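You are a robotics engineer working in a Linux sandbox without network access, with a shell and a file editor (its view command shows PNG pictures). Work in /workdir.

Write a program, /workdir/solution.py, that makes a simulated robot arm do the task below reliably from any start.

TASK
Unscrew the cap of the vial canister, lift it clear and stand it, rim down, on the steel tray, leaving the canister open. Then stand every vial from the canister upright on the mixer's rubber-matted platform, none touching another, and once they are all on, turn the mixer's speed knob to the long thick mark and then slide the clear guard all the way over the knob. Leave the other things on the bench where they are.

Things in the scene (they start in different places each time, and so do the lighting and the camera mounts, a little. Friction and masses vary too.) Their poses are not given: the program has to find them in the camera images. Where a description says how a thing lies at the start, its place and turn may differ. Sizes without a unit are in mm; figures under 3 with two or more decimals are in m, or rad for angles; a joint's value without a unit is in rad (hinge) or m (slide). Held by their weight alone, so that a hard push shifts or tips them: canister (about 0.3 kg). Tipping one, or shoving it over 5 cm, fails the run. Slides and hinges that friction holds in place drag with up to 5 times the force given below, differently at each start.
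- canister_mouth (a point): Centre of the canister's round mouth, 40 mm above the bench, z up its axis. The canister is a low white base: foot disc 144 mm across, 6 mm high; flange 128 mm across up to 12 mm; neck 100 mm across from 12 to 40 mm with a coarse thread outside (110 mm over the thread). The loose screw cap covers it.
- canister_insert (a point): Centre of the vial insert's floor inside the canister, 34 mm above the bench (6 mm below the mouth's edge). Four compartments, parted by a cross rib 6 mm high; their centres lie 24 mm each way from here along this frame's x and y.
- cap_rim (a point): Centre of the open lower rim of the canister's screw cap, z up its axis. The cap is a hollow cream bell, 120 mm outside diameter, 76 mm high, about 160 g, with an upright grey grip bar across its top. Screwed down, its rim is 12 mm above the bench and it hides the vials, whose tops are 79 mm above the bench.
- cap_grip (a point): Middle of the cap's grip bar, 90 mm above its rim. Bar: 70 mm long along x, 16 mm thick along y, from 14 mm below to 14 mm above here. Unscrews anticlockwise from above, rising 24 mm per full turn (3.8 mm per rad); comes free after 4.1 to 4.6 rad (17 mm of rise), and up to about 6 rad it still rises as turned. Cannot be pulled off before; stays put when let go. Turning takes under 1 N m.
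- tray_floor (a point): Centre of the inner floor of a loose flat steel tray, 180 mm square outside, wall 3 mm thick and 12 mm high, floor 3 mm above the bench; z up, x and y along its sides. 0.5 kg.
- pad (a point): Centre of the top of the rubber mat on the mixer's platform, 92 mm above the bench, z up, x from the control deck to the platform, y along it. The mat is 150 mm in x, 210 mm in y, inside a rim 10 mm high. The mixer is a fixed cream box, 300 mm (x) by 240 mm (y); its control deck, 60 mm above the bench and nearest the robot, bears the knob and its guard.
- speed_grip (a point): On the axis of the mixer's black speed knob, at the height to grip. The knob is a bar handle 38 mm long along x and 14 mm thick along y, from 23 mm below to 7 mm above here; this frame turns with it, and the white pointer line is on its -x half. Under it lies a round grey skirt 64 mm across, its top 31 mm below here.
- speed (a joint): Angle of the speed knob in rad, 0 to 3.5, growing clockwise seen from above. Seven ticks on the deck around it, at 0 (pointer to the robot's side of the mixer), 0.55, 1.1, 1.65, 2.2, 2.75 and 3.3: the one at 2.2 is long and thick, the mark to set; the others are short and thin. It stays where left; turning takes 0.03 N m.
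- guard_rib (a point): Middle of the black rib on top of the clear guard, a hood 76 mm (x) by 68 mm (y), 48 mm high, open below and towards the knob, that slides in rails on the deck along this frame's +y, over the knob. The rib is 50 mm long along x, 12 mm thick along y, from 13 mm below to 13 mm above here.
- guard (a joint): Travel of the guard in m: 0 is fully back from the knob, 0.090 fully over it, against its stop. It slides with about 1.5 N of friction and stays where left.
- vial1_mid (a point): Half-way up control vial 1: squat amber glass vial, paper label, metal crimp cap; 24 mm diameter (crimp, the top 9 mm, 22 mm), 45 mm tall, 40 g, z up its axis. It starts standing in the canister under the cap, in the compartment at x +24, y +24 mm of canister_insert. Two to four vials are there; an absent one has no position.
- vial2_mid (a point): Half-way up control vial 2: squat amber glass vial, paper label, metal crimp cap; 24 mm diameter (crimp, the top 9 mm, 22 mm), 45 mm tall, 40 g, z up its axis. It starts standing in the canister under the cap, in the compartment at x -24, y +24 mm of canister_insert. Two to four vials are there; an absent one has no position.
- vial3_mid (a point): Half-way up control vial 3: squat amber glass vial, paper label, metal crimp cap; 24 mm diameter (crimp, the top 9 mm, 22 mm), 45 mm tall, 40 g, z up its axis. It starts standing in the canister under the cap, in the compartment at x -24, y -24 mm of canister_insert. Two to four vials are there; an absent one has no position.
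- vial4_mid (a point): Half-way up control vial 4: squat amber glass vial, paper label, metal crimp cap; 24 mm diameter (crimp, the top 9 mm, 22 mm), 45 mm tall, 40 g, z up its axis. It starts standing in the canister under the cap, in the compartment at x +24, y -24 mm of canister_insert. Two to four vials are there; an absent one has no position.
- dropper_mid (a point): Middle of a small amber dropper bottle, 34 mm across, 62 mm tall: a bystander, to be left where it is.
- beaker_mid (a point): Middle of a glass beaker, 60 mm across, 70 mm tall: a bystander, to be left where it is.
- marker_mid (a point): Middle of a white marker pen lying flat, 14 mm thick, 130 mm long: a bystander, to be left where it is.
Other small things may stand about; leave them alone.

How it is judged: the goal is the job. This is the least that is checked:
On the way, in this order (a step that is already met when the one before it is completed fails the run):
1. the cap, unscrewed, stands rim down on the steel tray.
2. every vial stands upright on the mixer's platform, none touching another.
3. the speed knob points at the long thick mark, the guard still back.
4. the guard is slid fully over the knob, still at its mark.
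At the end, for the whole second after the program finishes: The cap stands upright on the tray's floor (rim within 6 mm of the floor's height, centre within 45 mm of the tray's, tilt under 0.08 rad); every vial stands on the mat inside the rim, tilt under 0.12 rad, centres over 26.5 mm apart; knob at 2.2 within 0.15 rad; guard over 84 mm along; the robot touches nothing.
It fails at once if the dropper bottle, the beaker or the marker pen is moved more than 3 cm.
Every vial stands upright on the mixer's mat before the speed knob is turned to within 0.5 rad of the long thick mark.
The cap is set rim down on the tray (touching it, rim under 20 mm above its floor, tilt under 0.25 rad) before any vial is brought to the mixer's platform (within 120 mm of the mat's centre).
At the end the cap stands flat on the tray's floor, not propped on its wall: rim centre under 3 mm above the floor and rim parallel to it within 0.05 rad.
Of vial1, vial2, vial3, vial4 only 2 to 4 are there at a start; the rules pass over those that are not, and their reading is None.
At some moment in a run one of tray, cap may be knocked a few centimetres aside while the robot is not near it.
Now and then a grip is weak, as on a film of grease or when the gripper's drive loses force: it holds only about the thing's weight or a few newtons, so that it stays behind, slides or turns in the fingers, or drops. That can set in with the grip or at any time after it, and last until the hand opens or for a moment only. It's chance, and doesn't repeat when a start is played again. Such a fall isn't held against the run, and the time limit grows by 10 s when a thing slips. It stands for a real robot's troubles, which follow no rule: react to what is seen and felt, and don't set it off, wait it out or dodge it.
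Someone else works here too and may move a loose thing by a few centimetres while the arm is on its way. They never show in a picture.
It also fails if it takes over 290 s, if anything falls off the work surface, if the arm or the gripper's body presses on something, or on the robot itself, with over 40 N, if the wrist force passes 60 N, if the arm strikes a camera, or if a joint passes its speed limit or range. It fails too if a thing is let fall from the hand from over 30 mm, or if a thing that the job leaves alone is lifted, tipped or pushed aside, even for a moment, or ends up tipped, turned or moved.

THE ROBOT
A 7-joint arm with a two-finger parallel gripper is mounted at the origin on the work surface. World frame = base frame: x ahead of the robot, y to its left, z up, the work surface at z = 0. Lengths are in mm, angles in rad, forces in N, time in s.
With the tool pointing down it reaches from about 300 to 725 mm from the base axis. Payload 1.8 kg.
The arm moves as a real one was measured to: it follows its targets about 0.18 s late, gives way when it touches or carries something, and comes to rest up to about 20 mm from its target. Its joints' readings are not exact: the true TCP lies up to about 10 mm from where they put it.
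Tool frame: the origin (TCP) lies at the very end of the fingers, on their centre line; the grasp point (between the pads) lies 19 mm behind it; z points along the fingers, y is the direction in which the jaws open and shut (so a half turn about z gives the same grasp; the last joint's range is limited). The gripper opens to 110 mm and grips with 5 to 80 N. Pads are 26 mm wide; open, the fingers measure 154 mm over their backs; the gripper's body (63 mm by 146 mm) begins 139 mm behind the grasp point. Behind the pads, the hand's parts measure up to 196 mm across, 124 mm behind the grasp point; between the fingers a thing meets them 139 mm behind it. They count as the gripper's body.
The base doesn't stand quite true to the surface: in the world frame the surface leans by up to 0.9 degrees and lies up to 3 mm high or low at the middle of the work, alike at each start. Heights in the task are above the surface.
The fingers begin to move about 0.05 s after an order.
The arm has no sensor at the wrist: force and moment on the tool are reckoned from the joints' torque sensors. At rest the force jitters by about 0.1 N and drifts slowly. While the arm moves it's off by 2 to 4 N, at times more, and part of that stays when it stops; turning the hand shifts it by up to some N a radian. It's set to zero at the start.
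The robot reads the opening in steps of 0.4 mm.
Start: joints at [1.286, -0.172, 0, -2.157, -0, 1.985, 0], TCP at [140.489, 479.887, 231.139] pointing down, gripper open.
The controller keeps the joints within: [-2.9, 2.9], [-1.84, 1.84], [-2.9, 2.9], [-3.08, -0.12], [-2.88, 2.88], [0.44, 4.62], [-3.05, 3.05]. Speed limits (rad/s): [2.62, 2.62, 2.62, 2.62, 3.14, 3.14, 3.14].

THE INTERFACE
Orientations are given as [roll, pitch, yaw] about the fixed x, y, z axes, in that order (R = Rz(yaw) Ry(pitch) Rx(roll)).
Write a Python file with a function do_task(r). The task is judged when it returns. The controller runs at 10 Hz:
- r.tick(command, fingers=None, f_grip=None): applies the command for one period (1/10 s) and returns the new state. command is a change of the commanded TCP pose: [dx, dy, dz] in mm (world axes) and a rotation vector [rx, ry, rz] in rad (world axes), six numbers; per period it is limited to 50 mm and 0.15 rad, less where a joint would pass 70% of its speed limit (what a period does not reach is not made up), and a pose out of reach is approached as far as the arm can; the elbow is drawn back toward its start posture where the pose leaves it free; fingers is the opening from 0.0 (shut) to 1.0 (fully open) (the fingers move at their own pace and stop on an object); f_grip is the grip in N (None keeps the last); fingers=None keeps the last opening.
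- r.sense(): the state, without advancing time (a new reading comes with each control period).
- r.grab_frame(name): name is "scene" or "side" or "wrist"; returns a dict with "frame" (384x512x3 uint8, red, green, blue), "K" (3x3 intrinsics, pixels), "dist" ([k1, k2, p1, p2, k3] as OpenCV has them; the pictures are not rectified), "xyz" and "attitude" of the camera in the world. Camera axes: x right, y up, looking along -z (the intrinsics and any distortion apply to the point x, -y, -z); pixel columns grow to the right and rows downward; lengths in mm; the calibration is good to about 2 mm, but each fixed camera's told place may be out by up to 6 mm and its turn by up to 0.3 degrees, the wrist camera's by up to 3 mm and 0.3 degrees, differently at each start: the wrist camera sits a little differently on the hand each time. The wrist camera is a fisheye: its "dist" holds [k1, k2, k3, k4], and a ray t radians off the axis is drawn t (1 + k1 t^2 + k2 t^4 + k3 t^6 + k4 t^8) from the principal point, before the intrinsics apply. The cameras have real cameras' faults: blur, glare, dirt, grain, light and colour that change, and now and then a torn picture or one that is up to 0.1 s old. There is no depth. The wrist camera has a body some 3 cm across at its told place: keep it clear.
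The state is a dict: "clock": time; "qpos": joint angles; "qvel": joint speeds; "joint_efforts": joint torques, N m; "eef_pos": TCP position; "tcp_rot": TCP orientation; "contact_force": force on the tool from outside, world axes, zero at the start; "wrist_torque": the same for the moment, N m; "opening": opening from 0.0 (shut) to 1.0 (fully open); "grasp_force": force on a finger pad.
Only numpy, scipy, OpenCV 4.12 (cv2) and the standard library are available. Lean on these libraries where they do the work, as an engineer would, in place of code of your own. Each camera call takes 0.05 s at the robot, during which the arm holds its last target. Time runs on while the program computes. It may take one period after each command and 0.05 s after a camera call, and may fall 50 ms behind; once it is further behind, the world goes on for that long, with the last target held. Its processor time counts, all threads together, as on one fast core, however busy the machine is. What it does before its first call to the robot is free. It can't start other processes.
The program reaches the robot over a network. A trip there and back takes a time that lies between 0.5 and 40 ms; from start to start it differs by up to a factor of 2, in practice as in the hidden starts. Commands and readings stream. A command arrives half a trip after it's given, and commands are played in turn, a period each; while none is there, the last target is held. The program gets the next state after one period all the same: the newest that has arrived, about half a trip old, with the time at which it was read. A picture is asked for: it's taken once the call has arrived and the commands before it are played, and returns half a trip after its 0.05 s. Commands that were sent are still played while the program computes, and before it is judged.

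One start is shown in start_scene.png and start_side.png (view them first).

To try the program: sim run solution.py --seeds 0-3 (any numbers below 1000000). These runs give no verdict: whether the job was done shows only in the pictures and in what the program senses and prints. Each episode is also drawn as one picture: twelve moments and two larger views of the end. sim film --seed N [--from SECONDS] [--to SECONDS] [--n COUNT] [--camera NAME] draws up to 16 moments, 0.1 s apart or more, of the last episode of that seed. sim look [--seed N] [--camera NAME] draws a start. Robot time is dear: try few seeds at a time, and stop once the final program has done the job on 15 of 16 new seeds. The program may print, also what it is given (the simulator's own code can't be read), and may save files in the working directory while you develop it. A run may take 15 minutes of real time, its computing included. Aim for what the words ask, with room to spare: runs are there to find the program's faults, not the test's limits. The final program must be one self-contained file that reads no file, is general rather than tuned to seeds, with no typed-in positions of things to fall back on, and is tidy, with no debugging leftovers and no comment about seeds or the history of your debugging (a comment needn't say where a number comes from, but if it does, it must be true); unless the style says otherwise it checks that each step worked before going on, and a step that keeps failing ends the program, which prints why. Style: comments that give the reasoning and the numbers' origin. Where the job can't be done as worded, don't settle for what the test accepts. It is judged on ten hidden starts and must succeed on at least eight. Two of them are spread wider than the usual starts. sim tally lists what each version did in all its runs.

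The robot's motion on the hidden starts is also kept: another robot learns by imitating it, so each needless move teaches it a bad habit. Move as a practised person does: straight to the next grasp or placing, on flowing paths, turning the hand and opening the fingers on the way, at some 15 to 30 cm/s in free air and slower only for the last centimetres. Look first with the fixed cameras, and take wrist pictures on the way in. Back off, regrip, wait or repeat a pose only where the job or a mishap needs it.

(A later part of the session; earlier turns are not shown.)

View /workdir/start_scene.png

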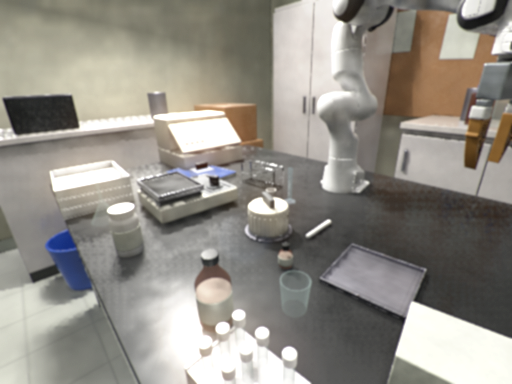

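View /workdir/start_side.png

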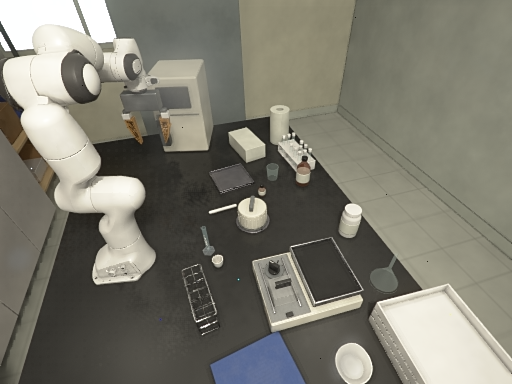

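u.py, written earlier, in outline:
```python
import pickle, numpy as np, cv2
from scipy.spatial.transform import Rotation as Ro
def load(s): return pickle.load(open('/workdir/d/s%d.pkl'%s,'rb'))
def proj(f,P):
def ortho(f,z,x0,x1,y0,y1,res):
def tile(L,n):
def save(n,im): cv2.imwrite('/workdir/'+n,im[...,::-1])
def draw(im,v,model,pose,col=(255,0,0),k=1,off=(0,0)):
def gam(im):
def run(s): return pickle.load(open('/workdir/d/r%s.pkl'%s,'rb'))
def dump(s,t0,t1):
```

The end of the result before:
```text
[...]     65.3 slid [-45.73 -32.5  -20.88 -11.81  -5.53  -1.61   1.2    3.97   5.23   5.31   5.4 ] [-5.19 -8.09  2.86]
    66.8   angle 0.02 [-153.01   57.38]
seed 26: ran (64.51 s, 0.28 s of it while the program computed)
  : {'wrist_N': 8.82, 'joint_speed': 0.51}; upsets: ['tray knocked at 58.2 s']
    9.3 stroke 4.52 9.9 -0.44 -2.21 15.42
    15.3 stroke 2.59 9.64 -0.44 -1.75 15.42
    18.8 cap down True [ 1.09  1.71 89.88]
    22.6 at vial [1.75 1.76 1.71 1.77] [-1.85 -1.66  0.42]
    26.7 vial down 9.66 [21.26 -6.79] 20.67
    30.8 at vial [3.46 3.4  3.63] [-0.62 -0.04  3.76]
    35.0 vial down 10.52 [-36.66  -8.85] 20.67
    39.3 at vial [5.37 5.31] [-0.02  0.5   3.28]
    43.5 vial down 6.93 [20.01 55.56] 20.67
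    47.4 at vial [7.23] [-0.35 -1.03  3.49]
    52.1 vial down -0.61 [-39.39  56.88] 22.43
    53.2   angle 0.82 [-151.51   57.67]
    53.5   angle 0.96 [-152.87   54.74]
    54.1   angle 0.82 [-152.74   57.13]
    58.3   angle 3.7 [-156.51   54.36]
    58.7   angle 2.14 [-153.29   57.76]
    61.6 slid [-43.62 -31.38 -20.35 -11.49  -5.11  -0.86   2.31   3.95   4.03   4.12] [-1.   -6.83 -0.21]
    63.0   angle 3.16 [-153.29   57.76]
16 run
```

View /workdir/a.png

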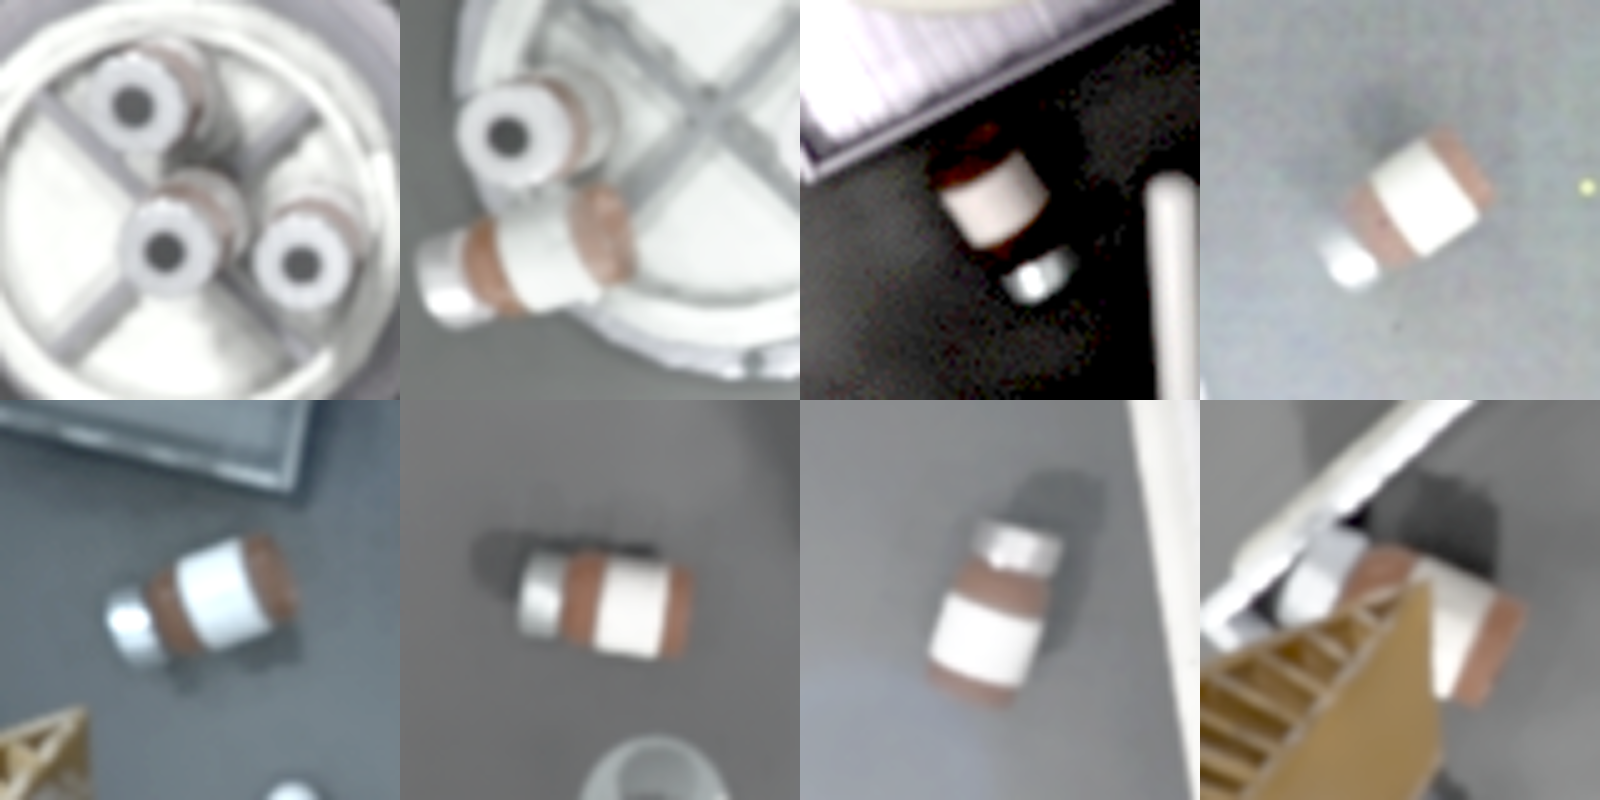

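```bash
cd /workdir; for s in 11 12 14 20; do cp d/r$s.pkl d/rd$s.pkl; done; python3 -c "
from u import *
dump(12,40.4,43);print();dump(14,22,24.5);print();dump(20,20.8,23.5);print();dump(11,37.6,39);print();dump(26,47.4,52.3);print();dump(17,18,22.5)
L=[]
for s in (11,12,14,20):
  F=run(s)[1];L+=[gam(F[i]['frame']) for i in (-12,-11,-10,-9)]
F=run(24)[1];L+=[gam(F[i]['frame']) for i in (1,2,3,4)]
save('a.png',tile(L,4));show(23,'b.png')" | cut -c1-120 | sed 's/\] \[[^]]*\] F/] F/;s/Mz [-0-9.]*//'
```

View /workdir/a.png

View /workdir/b.png

```text
40.47 [378.3 400.6  52.7] F [-1.2 -0.  -0.6]  gap 43.1/0 gf 0.0
40.57 [378.6 400.8  52.6] F [-1.1  0.2  0.8]  gap 21.4/0 gf 20.0
40.67 [378.8 400.9  52.6] F [-1.6  0.3  2. ]  gap 21.4/0 gf 20.0
40.77 [379.  401.   52.5] F [-1.   0.8  0.5]  gap 22.8/0 gf 2.8
40.87 [379.2 400.9  52.3] F [-1.2  1.8 -0.1]  gap 23.1/0 gf 1.8
40.97 [379.5 400.7  52.5] F [-1.4  2.1 -0.4]  gap 23.1/0 gf 1.8
41.07 [380.6 401.   54.3] F [-1.1  1.9 -1.3]  gap 23.1/0 gf 1.8
41.17 [383.4 402.5  60.6] F [ 0.3  1.9 -0.9]  gap 22.8/0 gf 1.8
41.27 [384.9 402.5  73.2] F [ 0.5  1.9 -1.3]  gap 21.0/0 gf 1.7
41.37 [384.2 400.6  93.7] F [-0.2  1.4 -3.7]  gap 7.0/0 gf 0.0
41.47 [383.9 398.2 121.5] F [-1.3  1.4 -0.7]  gap 4.6/100 gf 0.0
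41.57 [386.6 397.  142.7] F [-0.2  1.   5.1]  gap 36.8/100 gf 0.0
41.67 [385.1 394.1 139.8] F [-0.5  1.3  2.9]  gap 77.4/100 gf 0.0
41.77 [381.  390.5 127. ] F [-0.8  1.6  0.2]  gap 97.1/100 gf 0.0
41.87 [378.5 389.3 116.3] F [-0.9  1.3  0.5]  gap 99.5/100 gf 0.0
41.97 [376.9 388.9 110.7] F [ 0.1  1.3 -1.3]  gap 99.9/100 gf 0.0
42.07 [377.8 390.5 112.1] F [-2.7  1.1 -1.1]  gap 99.9/100 gf 0.0
42.17 [382.4 395.6 120. ] F [-1.   1.9 -1.4]  gap 99.9/100 gf 0.0
42.27 [385.9 398.7 135.9] F [-0.5  1.7 -1.6]  gap 99.9/100 gf 0.0
42.37 [388.2 400.3 160.3] F [ 0.   1.1 -0.9]  gap 99.9/100 gf 0.0
42.47 [389.5 401.4 189.3] F [-0.2  1.5  0.1]  gap 99.9/100 gf 0.0
42.57 [389.4 401.9 216. ] F [-0.4  1.6  1.4]  gap 99.9/100 gf 0.0
42.67 [388.3 401.9 235. ] F [1.  0.8 1.2]  gap 99.9/100 gf 0.0
42.77 [387.  401.8 244.4] F [-1.5  1.4  1. ]  gap 99.9/100 gf 0.0
42.87 [386.  401.7 245.7] F [-1.   1.4 -0.6]  gap 99.9/100 gf 0.0
42.97 [384.9 400.9 244.7] F [-0.2  1.2 -1. ]  gap 99.9/100 gf 0.0

22.01 [464.8 267.2  53.2] F [-0.   1.4 -0.4]  gap 45.9/46 gf 0.0
22.11 [464.8 267.3  51.8] F [-0.7  1.  -0.9]  gap 44.5/0 gf 0.0
22.21 [465.  267.5  51.9] F [-0.9  1.  -0.8]  gap 20.3/0 gf 20.0
22.31 [465.1 267.5  51.9] F [-0.6  0.7 -0.7]  gap 20.3/0 gf 20.0
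22.41 [465.2 267.6  51.9] F [-0.7  0.8 -0.6]  gap 21.7/0 gf 8.0
22.51 [465.3 267.6  51.9] F [-0.9  0.8 -0.4]  gap 23.5/0 gf 1.0
22.61 [465.3 267.6  51.9] F [-0.6  0.8 -0.5]  gap 23.5/0 gf 0.9
22.71 [465.8 267.8  52.8] F [-0.5  1.3 -1.4]  gap 23.5/0 gf 0.9
22.81 [468.8 269.2  57.7] F [-0.6  1.1 -1.5]  gap 23.1/0 gf 0.9
22.91 [472.2 270.6  69.2] F [ 0.   0.1 -3.3]  gap 22.8/0 gf 0.9
23.01 [474.  270.6  88.4] F [ 0.3  0.5 -2. ]  gap 14.0/0 gf 0.0
23.11 [475.4 269.6 114.3] F [-0.   2.1 -0.8]  gap 1.8/0 gf 0.0
23.21 [477.3 265.2 140.6] F [-0.2  1.7 -0.5]  gap 2.1/100 gf 0.0
23.31 [480.6 259.9 156.8] F [ 0.3 -0.5  4.5]  gap 32.6/100 gf 0.0
23.41 [478.2 258.9 150.7] F [-0.1  0.   1.3]  gap 72.9/100 gf 0.0
23.51 [473.8 259.6 136. ] F [-0.1  1.3 -0.4]  gap 96.4/100 gf 0.0
23.61 [471.2 260.5 124.1] F [ 0.   1.2 -1. ]  gap 99.5/100 gf 0.0
23.71 [469.5 260.5 118.2] F [ 0.3  0.8 -1.7]  gap 99.9/100 gf 0.0
23.81 [471.1 261.7 119.8] F [-1.6  0.1 -2.4]  gap 99.9/100 gf 0.0
23.91 [476.7 265.3 128.3] F [-0.8  0.2 -2.6]  gap 99.9/100 gf 0.0
24.01 [480.3 267.8 145.2] F [ 0.1  0.8 -2.7]  gap 99.9/100 gf 0.0
24.11 [482.3 269.3 170.5] F [ 0.5  1.6 -1.2]  gap 99.9/100 gf 0.0
24.21 [483.3 270.4 197.9] F [ 0.5  1.2 -1.3]  gap 99.9/100 gf 0.0
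24.31 [482.7 270.8 220. ] F [-0.7  0.7  1. ]  gap 99.9/100 gf 0.0
24.41 [481.4 270.8 232.7] F [-0.4  1.   0.6]  gap 99.9/100 gf 0.0

20.88 [334.  331.7  52.9] F [1.1 1.1 0.3]  gap 44.5/0 gf 0.0
20.98 [333.9 331.6  51.5] F [1.  0.7 3.5]  gap 21.4/0 gf 20.0
21.08 [334.  331.7  51.5] F [1.5 1.  1.2]  gap 21.4/0 gf 20.0
21.18 [334.1 331.8  51.5] F [1.8 0.9 0.8]  gap 21.7/0 gf 8.0
21.28 [334.1 331.9  51.6] F [1.5 1.  0.4]  gap 22.8/0 gf 3.1
21.38 [334.  332.   51.6] F [1.4 1.  0.4]  gap 22.8/0 gf 3.0
21.48 [334.4 332.3  52.4] F [ 0.7  1.3 -0.7]  gap 22.8/0 gf 3.0
21.58 [336.5 333.9  56.9] F [ 1.2  0.1 -1.8]  gap 22.4/0 gf 3.0
21.68 [338.7 335.   67.9] F [ 0.1  1.4 -2.2]  gap 21.7/0 gf 3.0
21.78 [340.  334.8  86.8] F [-0.   0.3 -1.1]  gap 12.3/0 gf 0.0
21.88 [341.7 333.9 112.6] F [ 0.9  1.5 -0.6]  gap 1.4/0 gf 0.0
21.98 [344.6 329.7 139. ] F [0.7 1.1 1.3]  gap 2.1/100 gf 0.0
22.08 [349.3 325.  155.3] F [ 2.7 -0.8  5.7]  gap 32.6/100 gf 0.0
22.18 [347.6 323.5 149.5] F [1.1 1.4 2.7]  gap 72.9/100 gf 0.0
22.28 [342.5 322.8 135.3] F [ 0.8  0.9 -0.1]  gap 96.4/100 gf 0.0
22.38 [339.1 322.8 124.2] F [1.3 0.7 0.9]  gap 99.5/100 gf 0.0
22.48 [337.2 322.4 118.6] F [ 1.4  0.8 -0.3]  gap 99.9/100 gf 0.0
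22.58 [337.8 323.5 119.3] F [ 1.4 -0.2  0.1]  gap 99.9/100 gf 0.0
22.68 [342.  327.9 125.5] F [ 1.6  0.8 -1.5]  gap 99.9/100 gf 0.0
22.78 [345.2 331.  138.3] F [ 1.8  0.1 -1.7]  gap 99.9/100 gf 0.0
22.88 [347.2 332.7 158.4] F [ 2.8  1.  -0.7]  gap 99.9/100 gf 0.0
22.98 [348.3 334.2 183.1] F [0.7 0.8 0.4]  gap 99.9/100 gf 0.0
23.08 [348.4 335.2 206.4] F [1.3 1.7 0.6]  gap 99.9/100 gf 0.0
23.18 [347.5 335.5 223.5] F [2.1 0.6 1.9]  gap 99.9/100 gf 0.0
23.28 [346.2 335.4 232.7] F [ 1.  -0.   1.8]  gap 99.9/100 gf 0.0
23.38 [345.1 335.1 234.5] F [1.5 0.4 0.8]  gap 99.9/100 gf 0.0
23.48 [343.9 334.5 234.1] F [ 1.8  0.2 -0.1]  gap 99.9/100 gf 0.0

37.60 [396.5 133.8  92. ] F [-0.9  1.5  1.3]  gap 64.5/46 gf 0.0
37.70 [396.9 133.4  91.1] F [-0.5  1.6  0.8]  gap 48.4/46 gf 0.0
37.80 [397.5 132.8  89.2] F [-0.3  0.8  1.5]  gap 46.3/46 gf 0.0
37.90 [397.3 132.5  85.4] F [-1.3  0.4  2.6]  gap 45.9/46 gf 0.0
38.00 [399.9 133.8  82.9] F [-3.   0.8 15.1]  gap 45.9/46 gf 7.4
38.10 [405.  136.2  83.4] F [-2.2  2.5 14. ]  gap 49.1/100 gf 6.4
38.20 [408.9 138.5  85.1] F [-0.4  1.6  7.1]  gap 81.3/100 gf 3.3
38.30 [408.8 138.   86.4] F [-0.4  1.5  2. ]  gap 97.8/100 gf 0.9
38.40 [406.  136.2  85.4] F [-1.2  0.6  3.6]  gap 99.9/100 gf 1.3
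38.50 [403.5 134.4  84.6] F [-1.9  1.1  1.3]  gap 99.9/100 gf 0.1
38.60 [399.7 132.8  84.7] F [-0.7  0.  -0.4]  gap 99.9/100 gf 0.0
38.70 [397.2 131.7  90.4] F [-0.9  1.  -1.1]  gap 99.9/100 gf 0.0
38.80 [396.9 131.3 104.6] F [-1.6  0.8 -2.1]  gap 99.9/100 gf 0.0
38.90 [398.3 131.6 127. ] F [-1.2  1.3 -0.1]  gap 99.9/100 gf 0.0
39.00 [400.3 132.1 154.1] F [-1.   0.6 -0.1]  gap 99.9/100 gf 0.0

47.40 [595.7 146.   53.5] F [-0.4  2.1 -0.6]  gap 45.9/46 gf 0.0
47.50 [595.7 145.9  49.4] F [-1.1  0.9 -0.4]  gap 43.1/0 gf 0.0
47.60 [595.7 145.8  48.5] F [-0.6  0.8  0.2]  gap 20.7/0 gf 20.0
47.70 [596.  145.7  48.5] F [-0.3  1.   0.4]  gap 20.7/0 gf 20.0
47.80 [596.1 145.7  48.5] F [-0.2  0.6 -0.1]  gap 20.7/0 gf 20.0
47.90 [596.3 145.7  48.5] F [-0.3  0.6 -0.1]  gap 20.7/0 gf 20.0
48.00 [596.3 145.6  48.5] F [-0.3  0.7 -0.2]  gap 20.7/0 gf 20.0
48.10 [596.8 145.5  49.4] F [ 0.3  0.5 -1.3]  gap 20.7/0 gf 20.0
48.20 [599.4 145.6  54.2] F [-0.9  0.9 -2.9]  gap 20.7/0 gf 20.0
48.30 [603.3 146.2  65.3] F [-0.4  1.2 -2.1]  gap 20.7/0 gf 20.0
48.40 [604.7 146.4  83.3] F [ 0.4  0.1 -2.6]  gap 20.7/0 gf 20.0
48.50 [604.8 146.4 107.4] F [ 0.7  0.4 -2. ]  gap 22.1/0 gf 6.5
48.60 [604.2 145.5 134. ] F [ 1.9  0.4 -2.2]  gap 22.1/0 gf 6.0
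48.70 [602.9 140.7 157.3] F [ 0.1  1.6 -0.9]  gap 22.1/0 gf 6.0
48.80 [601.1 129.8 173.5] F [-0.4  2.5  0.6]  gap 22.1/0 gf 6.0
48.90 [600.2 111.7 182.4] F [-0.4  2.5  0.1]  gap 22.1/0 gf 6.0
49.00 [600.9  86.2 184.9] F [-0.   1.7 -0.3]  gap 22.1/0 gf 6.0
49.10 [600.4  56.  182.9] F [ 0.2  0.7 -0.1]  gap 22.1/0 gf 6.0
49.20 [597.9  25.3 179.7] F [-0.5  1.6 -1.5]  gap 22.1/0 gf 6.0
49.30 [594.6  -3.7 177.3] F [ 0.2  0.8 -2.2]  gap 22.1/0 gf 6.0
49.40 [591.3 -31.1 176.5] F [ 0.5  0.5 -1. ]  gap 22.1/0 gf 6.0
49.50 [588.1 -57.7 177. ] F [-0.3  0.5 -0.8]  gap 22.1/0 gf 6.0
49.60 [584.8 -84.2 178.2] F [-0.6  1.1 -1.1]  gap 22.1/0 gf 6.0
49.70 [ 580.6 -110.8  179.1] F [-0.2  0.8 -0.6]  gap 22.1/0 gf 6.0
49.80 [ 575.  -137.2  179.3] F [ 1.1  0.8 -0.9]  gap 22.1/0 gf 6.0
49.90 [ 568.7 -163.   179.9] F [ 0.4  0.1 -1.1]  gap 22.1/0 gf 6.0
50.00 [ 562.7 -188.2  182. ] F [ 0.1  1.  -0.9]  gap 22.1/0 gf 6.0
50.10 [ 558.5 -212.4  184.5] F [-0.   0.2 -0.8]  gap 22.1/0 gf 6.0
50.20 [ 556.4 -233.   184.9] F [-0.9 -0.2 -0.2]  gap 22.1/0 gf 6.0
50.30 [ 555.6 -247.2  181.5] F [-0.5 -0.3 -1.3]  gap 22.1/0 gf 6.0
50.48 [ 553.5 -254.3  168.1] F [-0.6  0.6 -1. ]  gap 22.1/0 gf 6.0
50.58 [ 553.  -252.2  160.8] F [-0.3 -0.3 -0.2]  gap 22.1/0 gf 6.0
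50.67 [ 554.4 -250.1  154.3] F [ 0.4  2.  -1.2]  gap 22.1/0 gf 6.0
50.77 [ 557.5 -249.9  147.7] F [-0.2  0.6 -0.9]  gap 22.1/0 gf 6.0
50.88 [ 560.5 -251.5  140.7] F [ 0.1  0.8 -0.6]  gap 22.1/0 gf 6.0
50.98 [ 562.3 -253.8  133.6] F [-1.2  1.3 -0.4]  gap 22.1/0 gf 6.0
51.08 [ 563.2 -255.7  127.6] F [-0.8  0.9 -1. ]  gap 22.1/0 gf 6.0
51.17 [ 563.9 -256.8  123.2] F [-0.4  1.  -1.1]  gap 22.1/0 gf 6.0
51.27 [ 564.8 -257.1  120. ] F [-0.9  0.7 -0.3]  gap 22.1/0 gf 6.0
51.38 [ 565.8 -257.   117.3] F [-0.8  1.1 -0.8]  gap 22.1/0 gf 6.0
51.48 [ 566.6 -256.6  114.5] F [-0.7  0.9 -2. ]  gap 22.1/0 gf 6.0
51.58 [ 567.3 -256.2  111.3] F [ 0.2  0.5 -0.3]  gap 22.1/0 gf 6.0
51.67 [ 568.  -255.9  108.5] F [0.9 0.7 0.1]  gap 22.4/0 gf 6.0
51.77 [ 568.4 -255.7  106.3] F [ 0.2  0.3 -0.1]  gap 22.4/0 gf 6.0
51.88 [ 568.7 -255.6  104.7] F [ 0.4 -0.2 -0.6]  gap 22.4/0 gf 6.0
51.98 [ 568.9 -255.5  103.7] F [ 0.1  0.1 -0.4]  gap 22.4/0 gf 6.0
52.08 [ 569.  -255.4  103.4] F [ 0.   0.1 -0.5]  gap 22.4/0 gf 6.0
52.17 [ 569.  -255.4  103.3] F [-0.   0.1 -0.7]  gap 25.6/46 gf 0.0
52.27 [ 569.1 -255.1  103.3] F [ 0.7  0.  -0.5]  gap 43.1/46 gf 0.0

18.02 [625.6  19.5 113.2] F [1.1 0.1 0. ]  gap 99.9/100 gf 0.0
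18.12 [625.2  19.5 112.9] F [2.2 0.  0.6]  gap 99.9/100 gf 0.0
18.22 [624.8  19.5 112.5] F [2.2 0.2 0.8]  gap 98.5/0 gf 0.0
18.32 [624.5  19.5 112.2] F [ 2.4 -0.2  0.9]  gap 68.0/0 gf 0.0
18.42 [624.2  19.5 112. ] F [ 2.  -0.4  0.9]  gap 27.3/0 gf 0.0
18.52 [624.1  19.3 111.8] F [ 1.5 -1.   2.9]  gap 15.4/0 gf 5.9
18.62 [624.1  19.2 111.8] F [ 1.7 -0.4  2.7]  gap 15.4/0 gf 5.9
18.72 [624.1  19.1 111.8] F [ 1.4 -0.1  3.1]  gap 15.4/0 gf 5.9
18.82 [624.1  19.3 111.8] F [ 1.3 -0.7  3.4]  gap 15.4/0 gf 5.9
18.92 [624.1  19.7 111.8] F [ 2.  -0.5  2.5]  gap 15.4/0 gf 5.9
19.02 [624.1  20.4 111.9] F [ 2.  -1.3  0.8]  gap 15.8/0 gf 5.9
19.12 [624.1  21.9 112.1] F [ 1.3 -1.2  0.6]  gap 15.4/0 gf 6.0
19.22 [624.2  23.2 112.6] F [ 2.2 -0.8  0.3]  gap 15.4/0 gf 6.0
19.32 [624.4  23.5 113.3] F [ 1.9 -0.4 -0.3]  gap 15.4/0 gf 6.0
19.42 [624.7  23.4 114.3] F [ 1.5 -1.1 -0.1]  gap 15.4/0 gf 6.0
19.52 [625.1  23.  115.4] F [ 1.2 -0.6  0.3]  gap 15.4/0 gf 6.0
19.62 [625.4  22.7 116.4] F [ 1.2 -0.2  0.6]  gap 15.4/0 gf 6.0
19.72 [625.7  22.5 117.1] F [ 1.5 -0.3 -0.6]  gap 15.4/0 gf 6.0
19.82 [625.8  22.2 117.5] F [ 0.2  0.  -1.2]  gap 15.4/0 gf 6.0
19.92 [626.   22.2 118. ] F [ 1.2 -0.5  0.4]  gap 15.4/0 gf 6.0
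20.02 [626.1  22.3 118.5] F [-0.3 -0.4  0.3]  gap 15.4/0 gf 6.0
20.12 [626.3  22.3 118.8] F [-0.4  0.7 -0.5]  gap 15.4/0 gf 6.0
20.22 [626.3  22.2 119.1] F [-0.2  0.  -0.2]  gap 15.4/0 gf 6.0
20.32 [625.9  21.9 119.4] F [0.7 0.4 0.3]  gap 15.4/0 gf 6.0
20.42 [625.6  21.8 119.5] F [0.3 0.7 0.2]  gap 12.3/0 gf 50.0
20.52 [625.2  21.5 119.6] F [ 1.1  0.3 -0.4]  gap 12.3/0 gf 50.0
20.62 [624.5  21.3 119.9] F [ 1.1  0.8 -0.9]  gap 12.3/0 gf 50.0
20.72 [623.2  21.  121. ] F [ 1.4  1.1 -3. ]  gap 12.3/0 gf 50.0
20.82 [620.3  20.7 122.2] F [ 0.5  1.5 -4.7]  gap 12.3/0 gf 49.9
20.92 [617.5  20.5 124.9] F [-0.4  0.5 -5.4]  gap 12.3/0 gf 49.9
21.02 [616.8  20.2 131.7] F [-0.5  0.6 -6.4]  gap 12.3/0 gf 49.9
21.12 [618.1  20.1 138.1] F [ 0.5 -0.3 -1.2]  gap 12.3/0 gf 50.0
21.22 [616.2  20.2 133. ] F [ 0.3 -0.8 -2.5]  gap 12.3/0 gf 50.0
21.32 [613.2  20.3 123.3] F [ 0.1  0.1 -5. ]  gap 12.3/0 gf 49.9
21.42 [613.1  19.7 119.4] F [0.2 0.5 2.9]  gap 12.3/0 gf 50.0
21.52 [614.8  19.8 120. ] F [-0.5  0.2 -0.1]  gap 12.3/0 gf 50.0
21.62 [616.   19.7 120.2] F [-1.1 -0.1 -1.4]  gap 12.3/0 gf 50.0
21.72 [617.4  19.4 120.3] F [-1.8  0.3 -1.2]  gap 12.3/0 gf 50.0
21.82 [618.7  19.2 120.3] F [-1.1  0.2 -0.8]  gap 12.3/0 gf 50.0
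21.92 [619.8  19.  120.3] F [-1.1  0.4 -0.8]  gap 14.0/100 gf 12.9
22.02 [622.8  18.8 121. ] F [-0.4 -0.3  0.4]  gap 44.5/100 gf 0.0
22.12 [625.1  18.4 121.6] F [-1.1  0.3  0.9]  gap 84.4/100 gf 0.0
22.22 [626.1  18.3 121.8] F [-1.1  0.7  0.7]  gap 98.1/100 gf 0.0
22.32 [626.3  18.  121.9] F [-1.3  1.   0.5]  gap 99.9/100 gf 0.0
22.42 [626.3  17.  121.8] F [-1.2  1.   1. ]  gap 99.9/100 gf 0.0
3.5 [592. 130. 180.]  cap [637.75  87.25   9.25   1.27] 0.30
3.9 [635. 100. 174.]  cap [662.25  92.    13.    -0.42] 0.29
4.3 [649.  95. 174.]  cap [648.25  85.25   3.5    0.89] 0.31
4.7 [648. 100. 172.]  cap [648.5   85.5    4.5    0.86] 0.30
5.1 [646.  91. 150.]  cap [663.5   91.62  11.25   0.2 ] 0.30
5.4 [649.  87. 141.]  cap [662.75  93.62   8.5    0.3 ] 0.37
6.0 [654.  87. 140.]  cap [650.75  81.62  -2.75  -0.42] 0.32
7.9 [658.  84. 138.]  cap [673.    79.62  -8.    -0.98] 0.33
8.4 [657.  82. 133.]  cap [666.62  92.38  11.5    0.16] 0.34
9.4 [675.  94. 139.]  cap [680.12  88.88  -6.5    0.28] 0.32
9.8 [673.  94. 143.]  cap [681.    94.38  -3.5    0.28] 0.29
10.1 [678.  91. 133.]  cap [681.88  96.62  -6.75   0.39] 0.30
12.4 [683.  92. 231.] 
14.5 [678. -58. 230.] 
16.5 [ 683. -205.  230.]
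```

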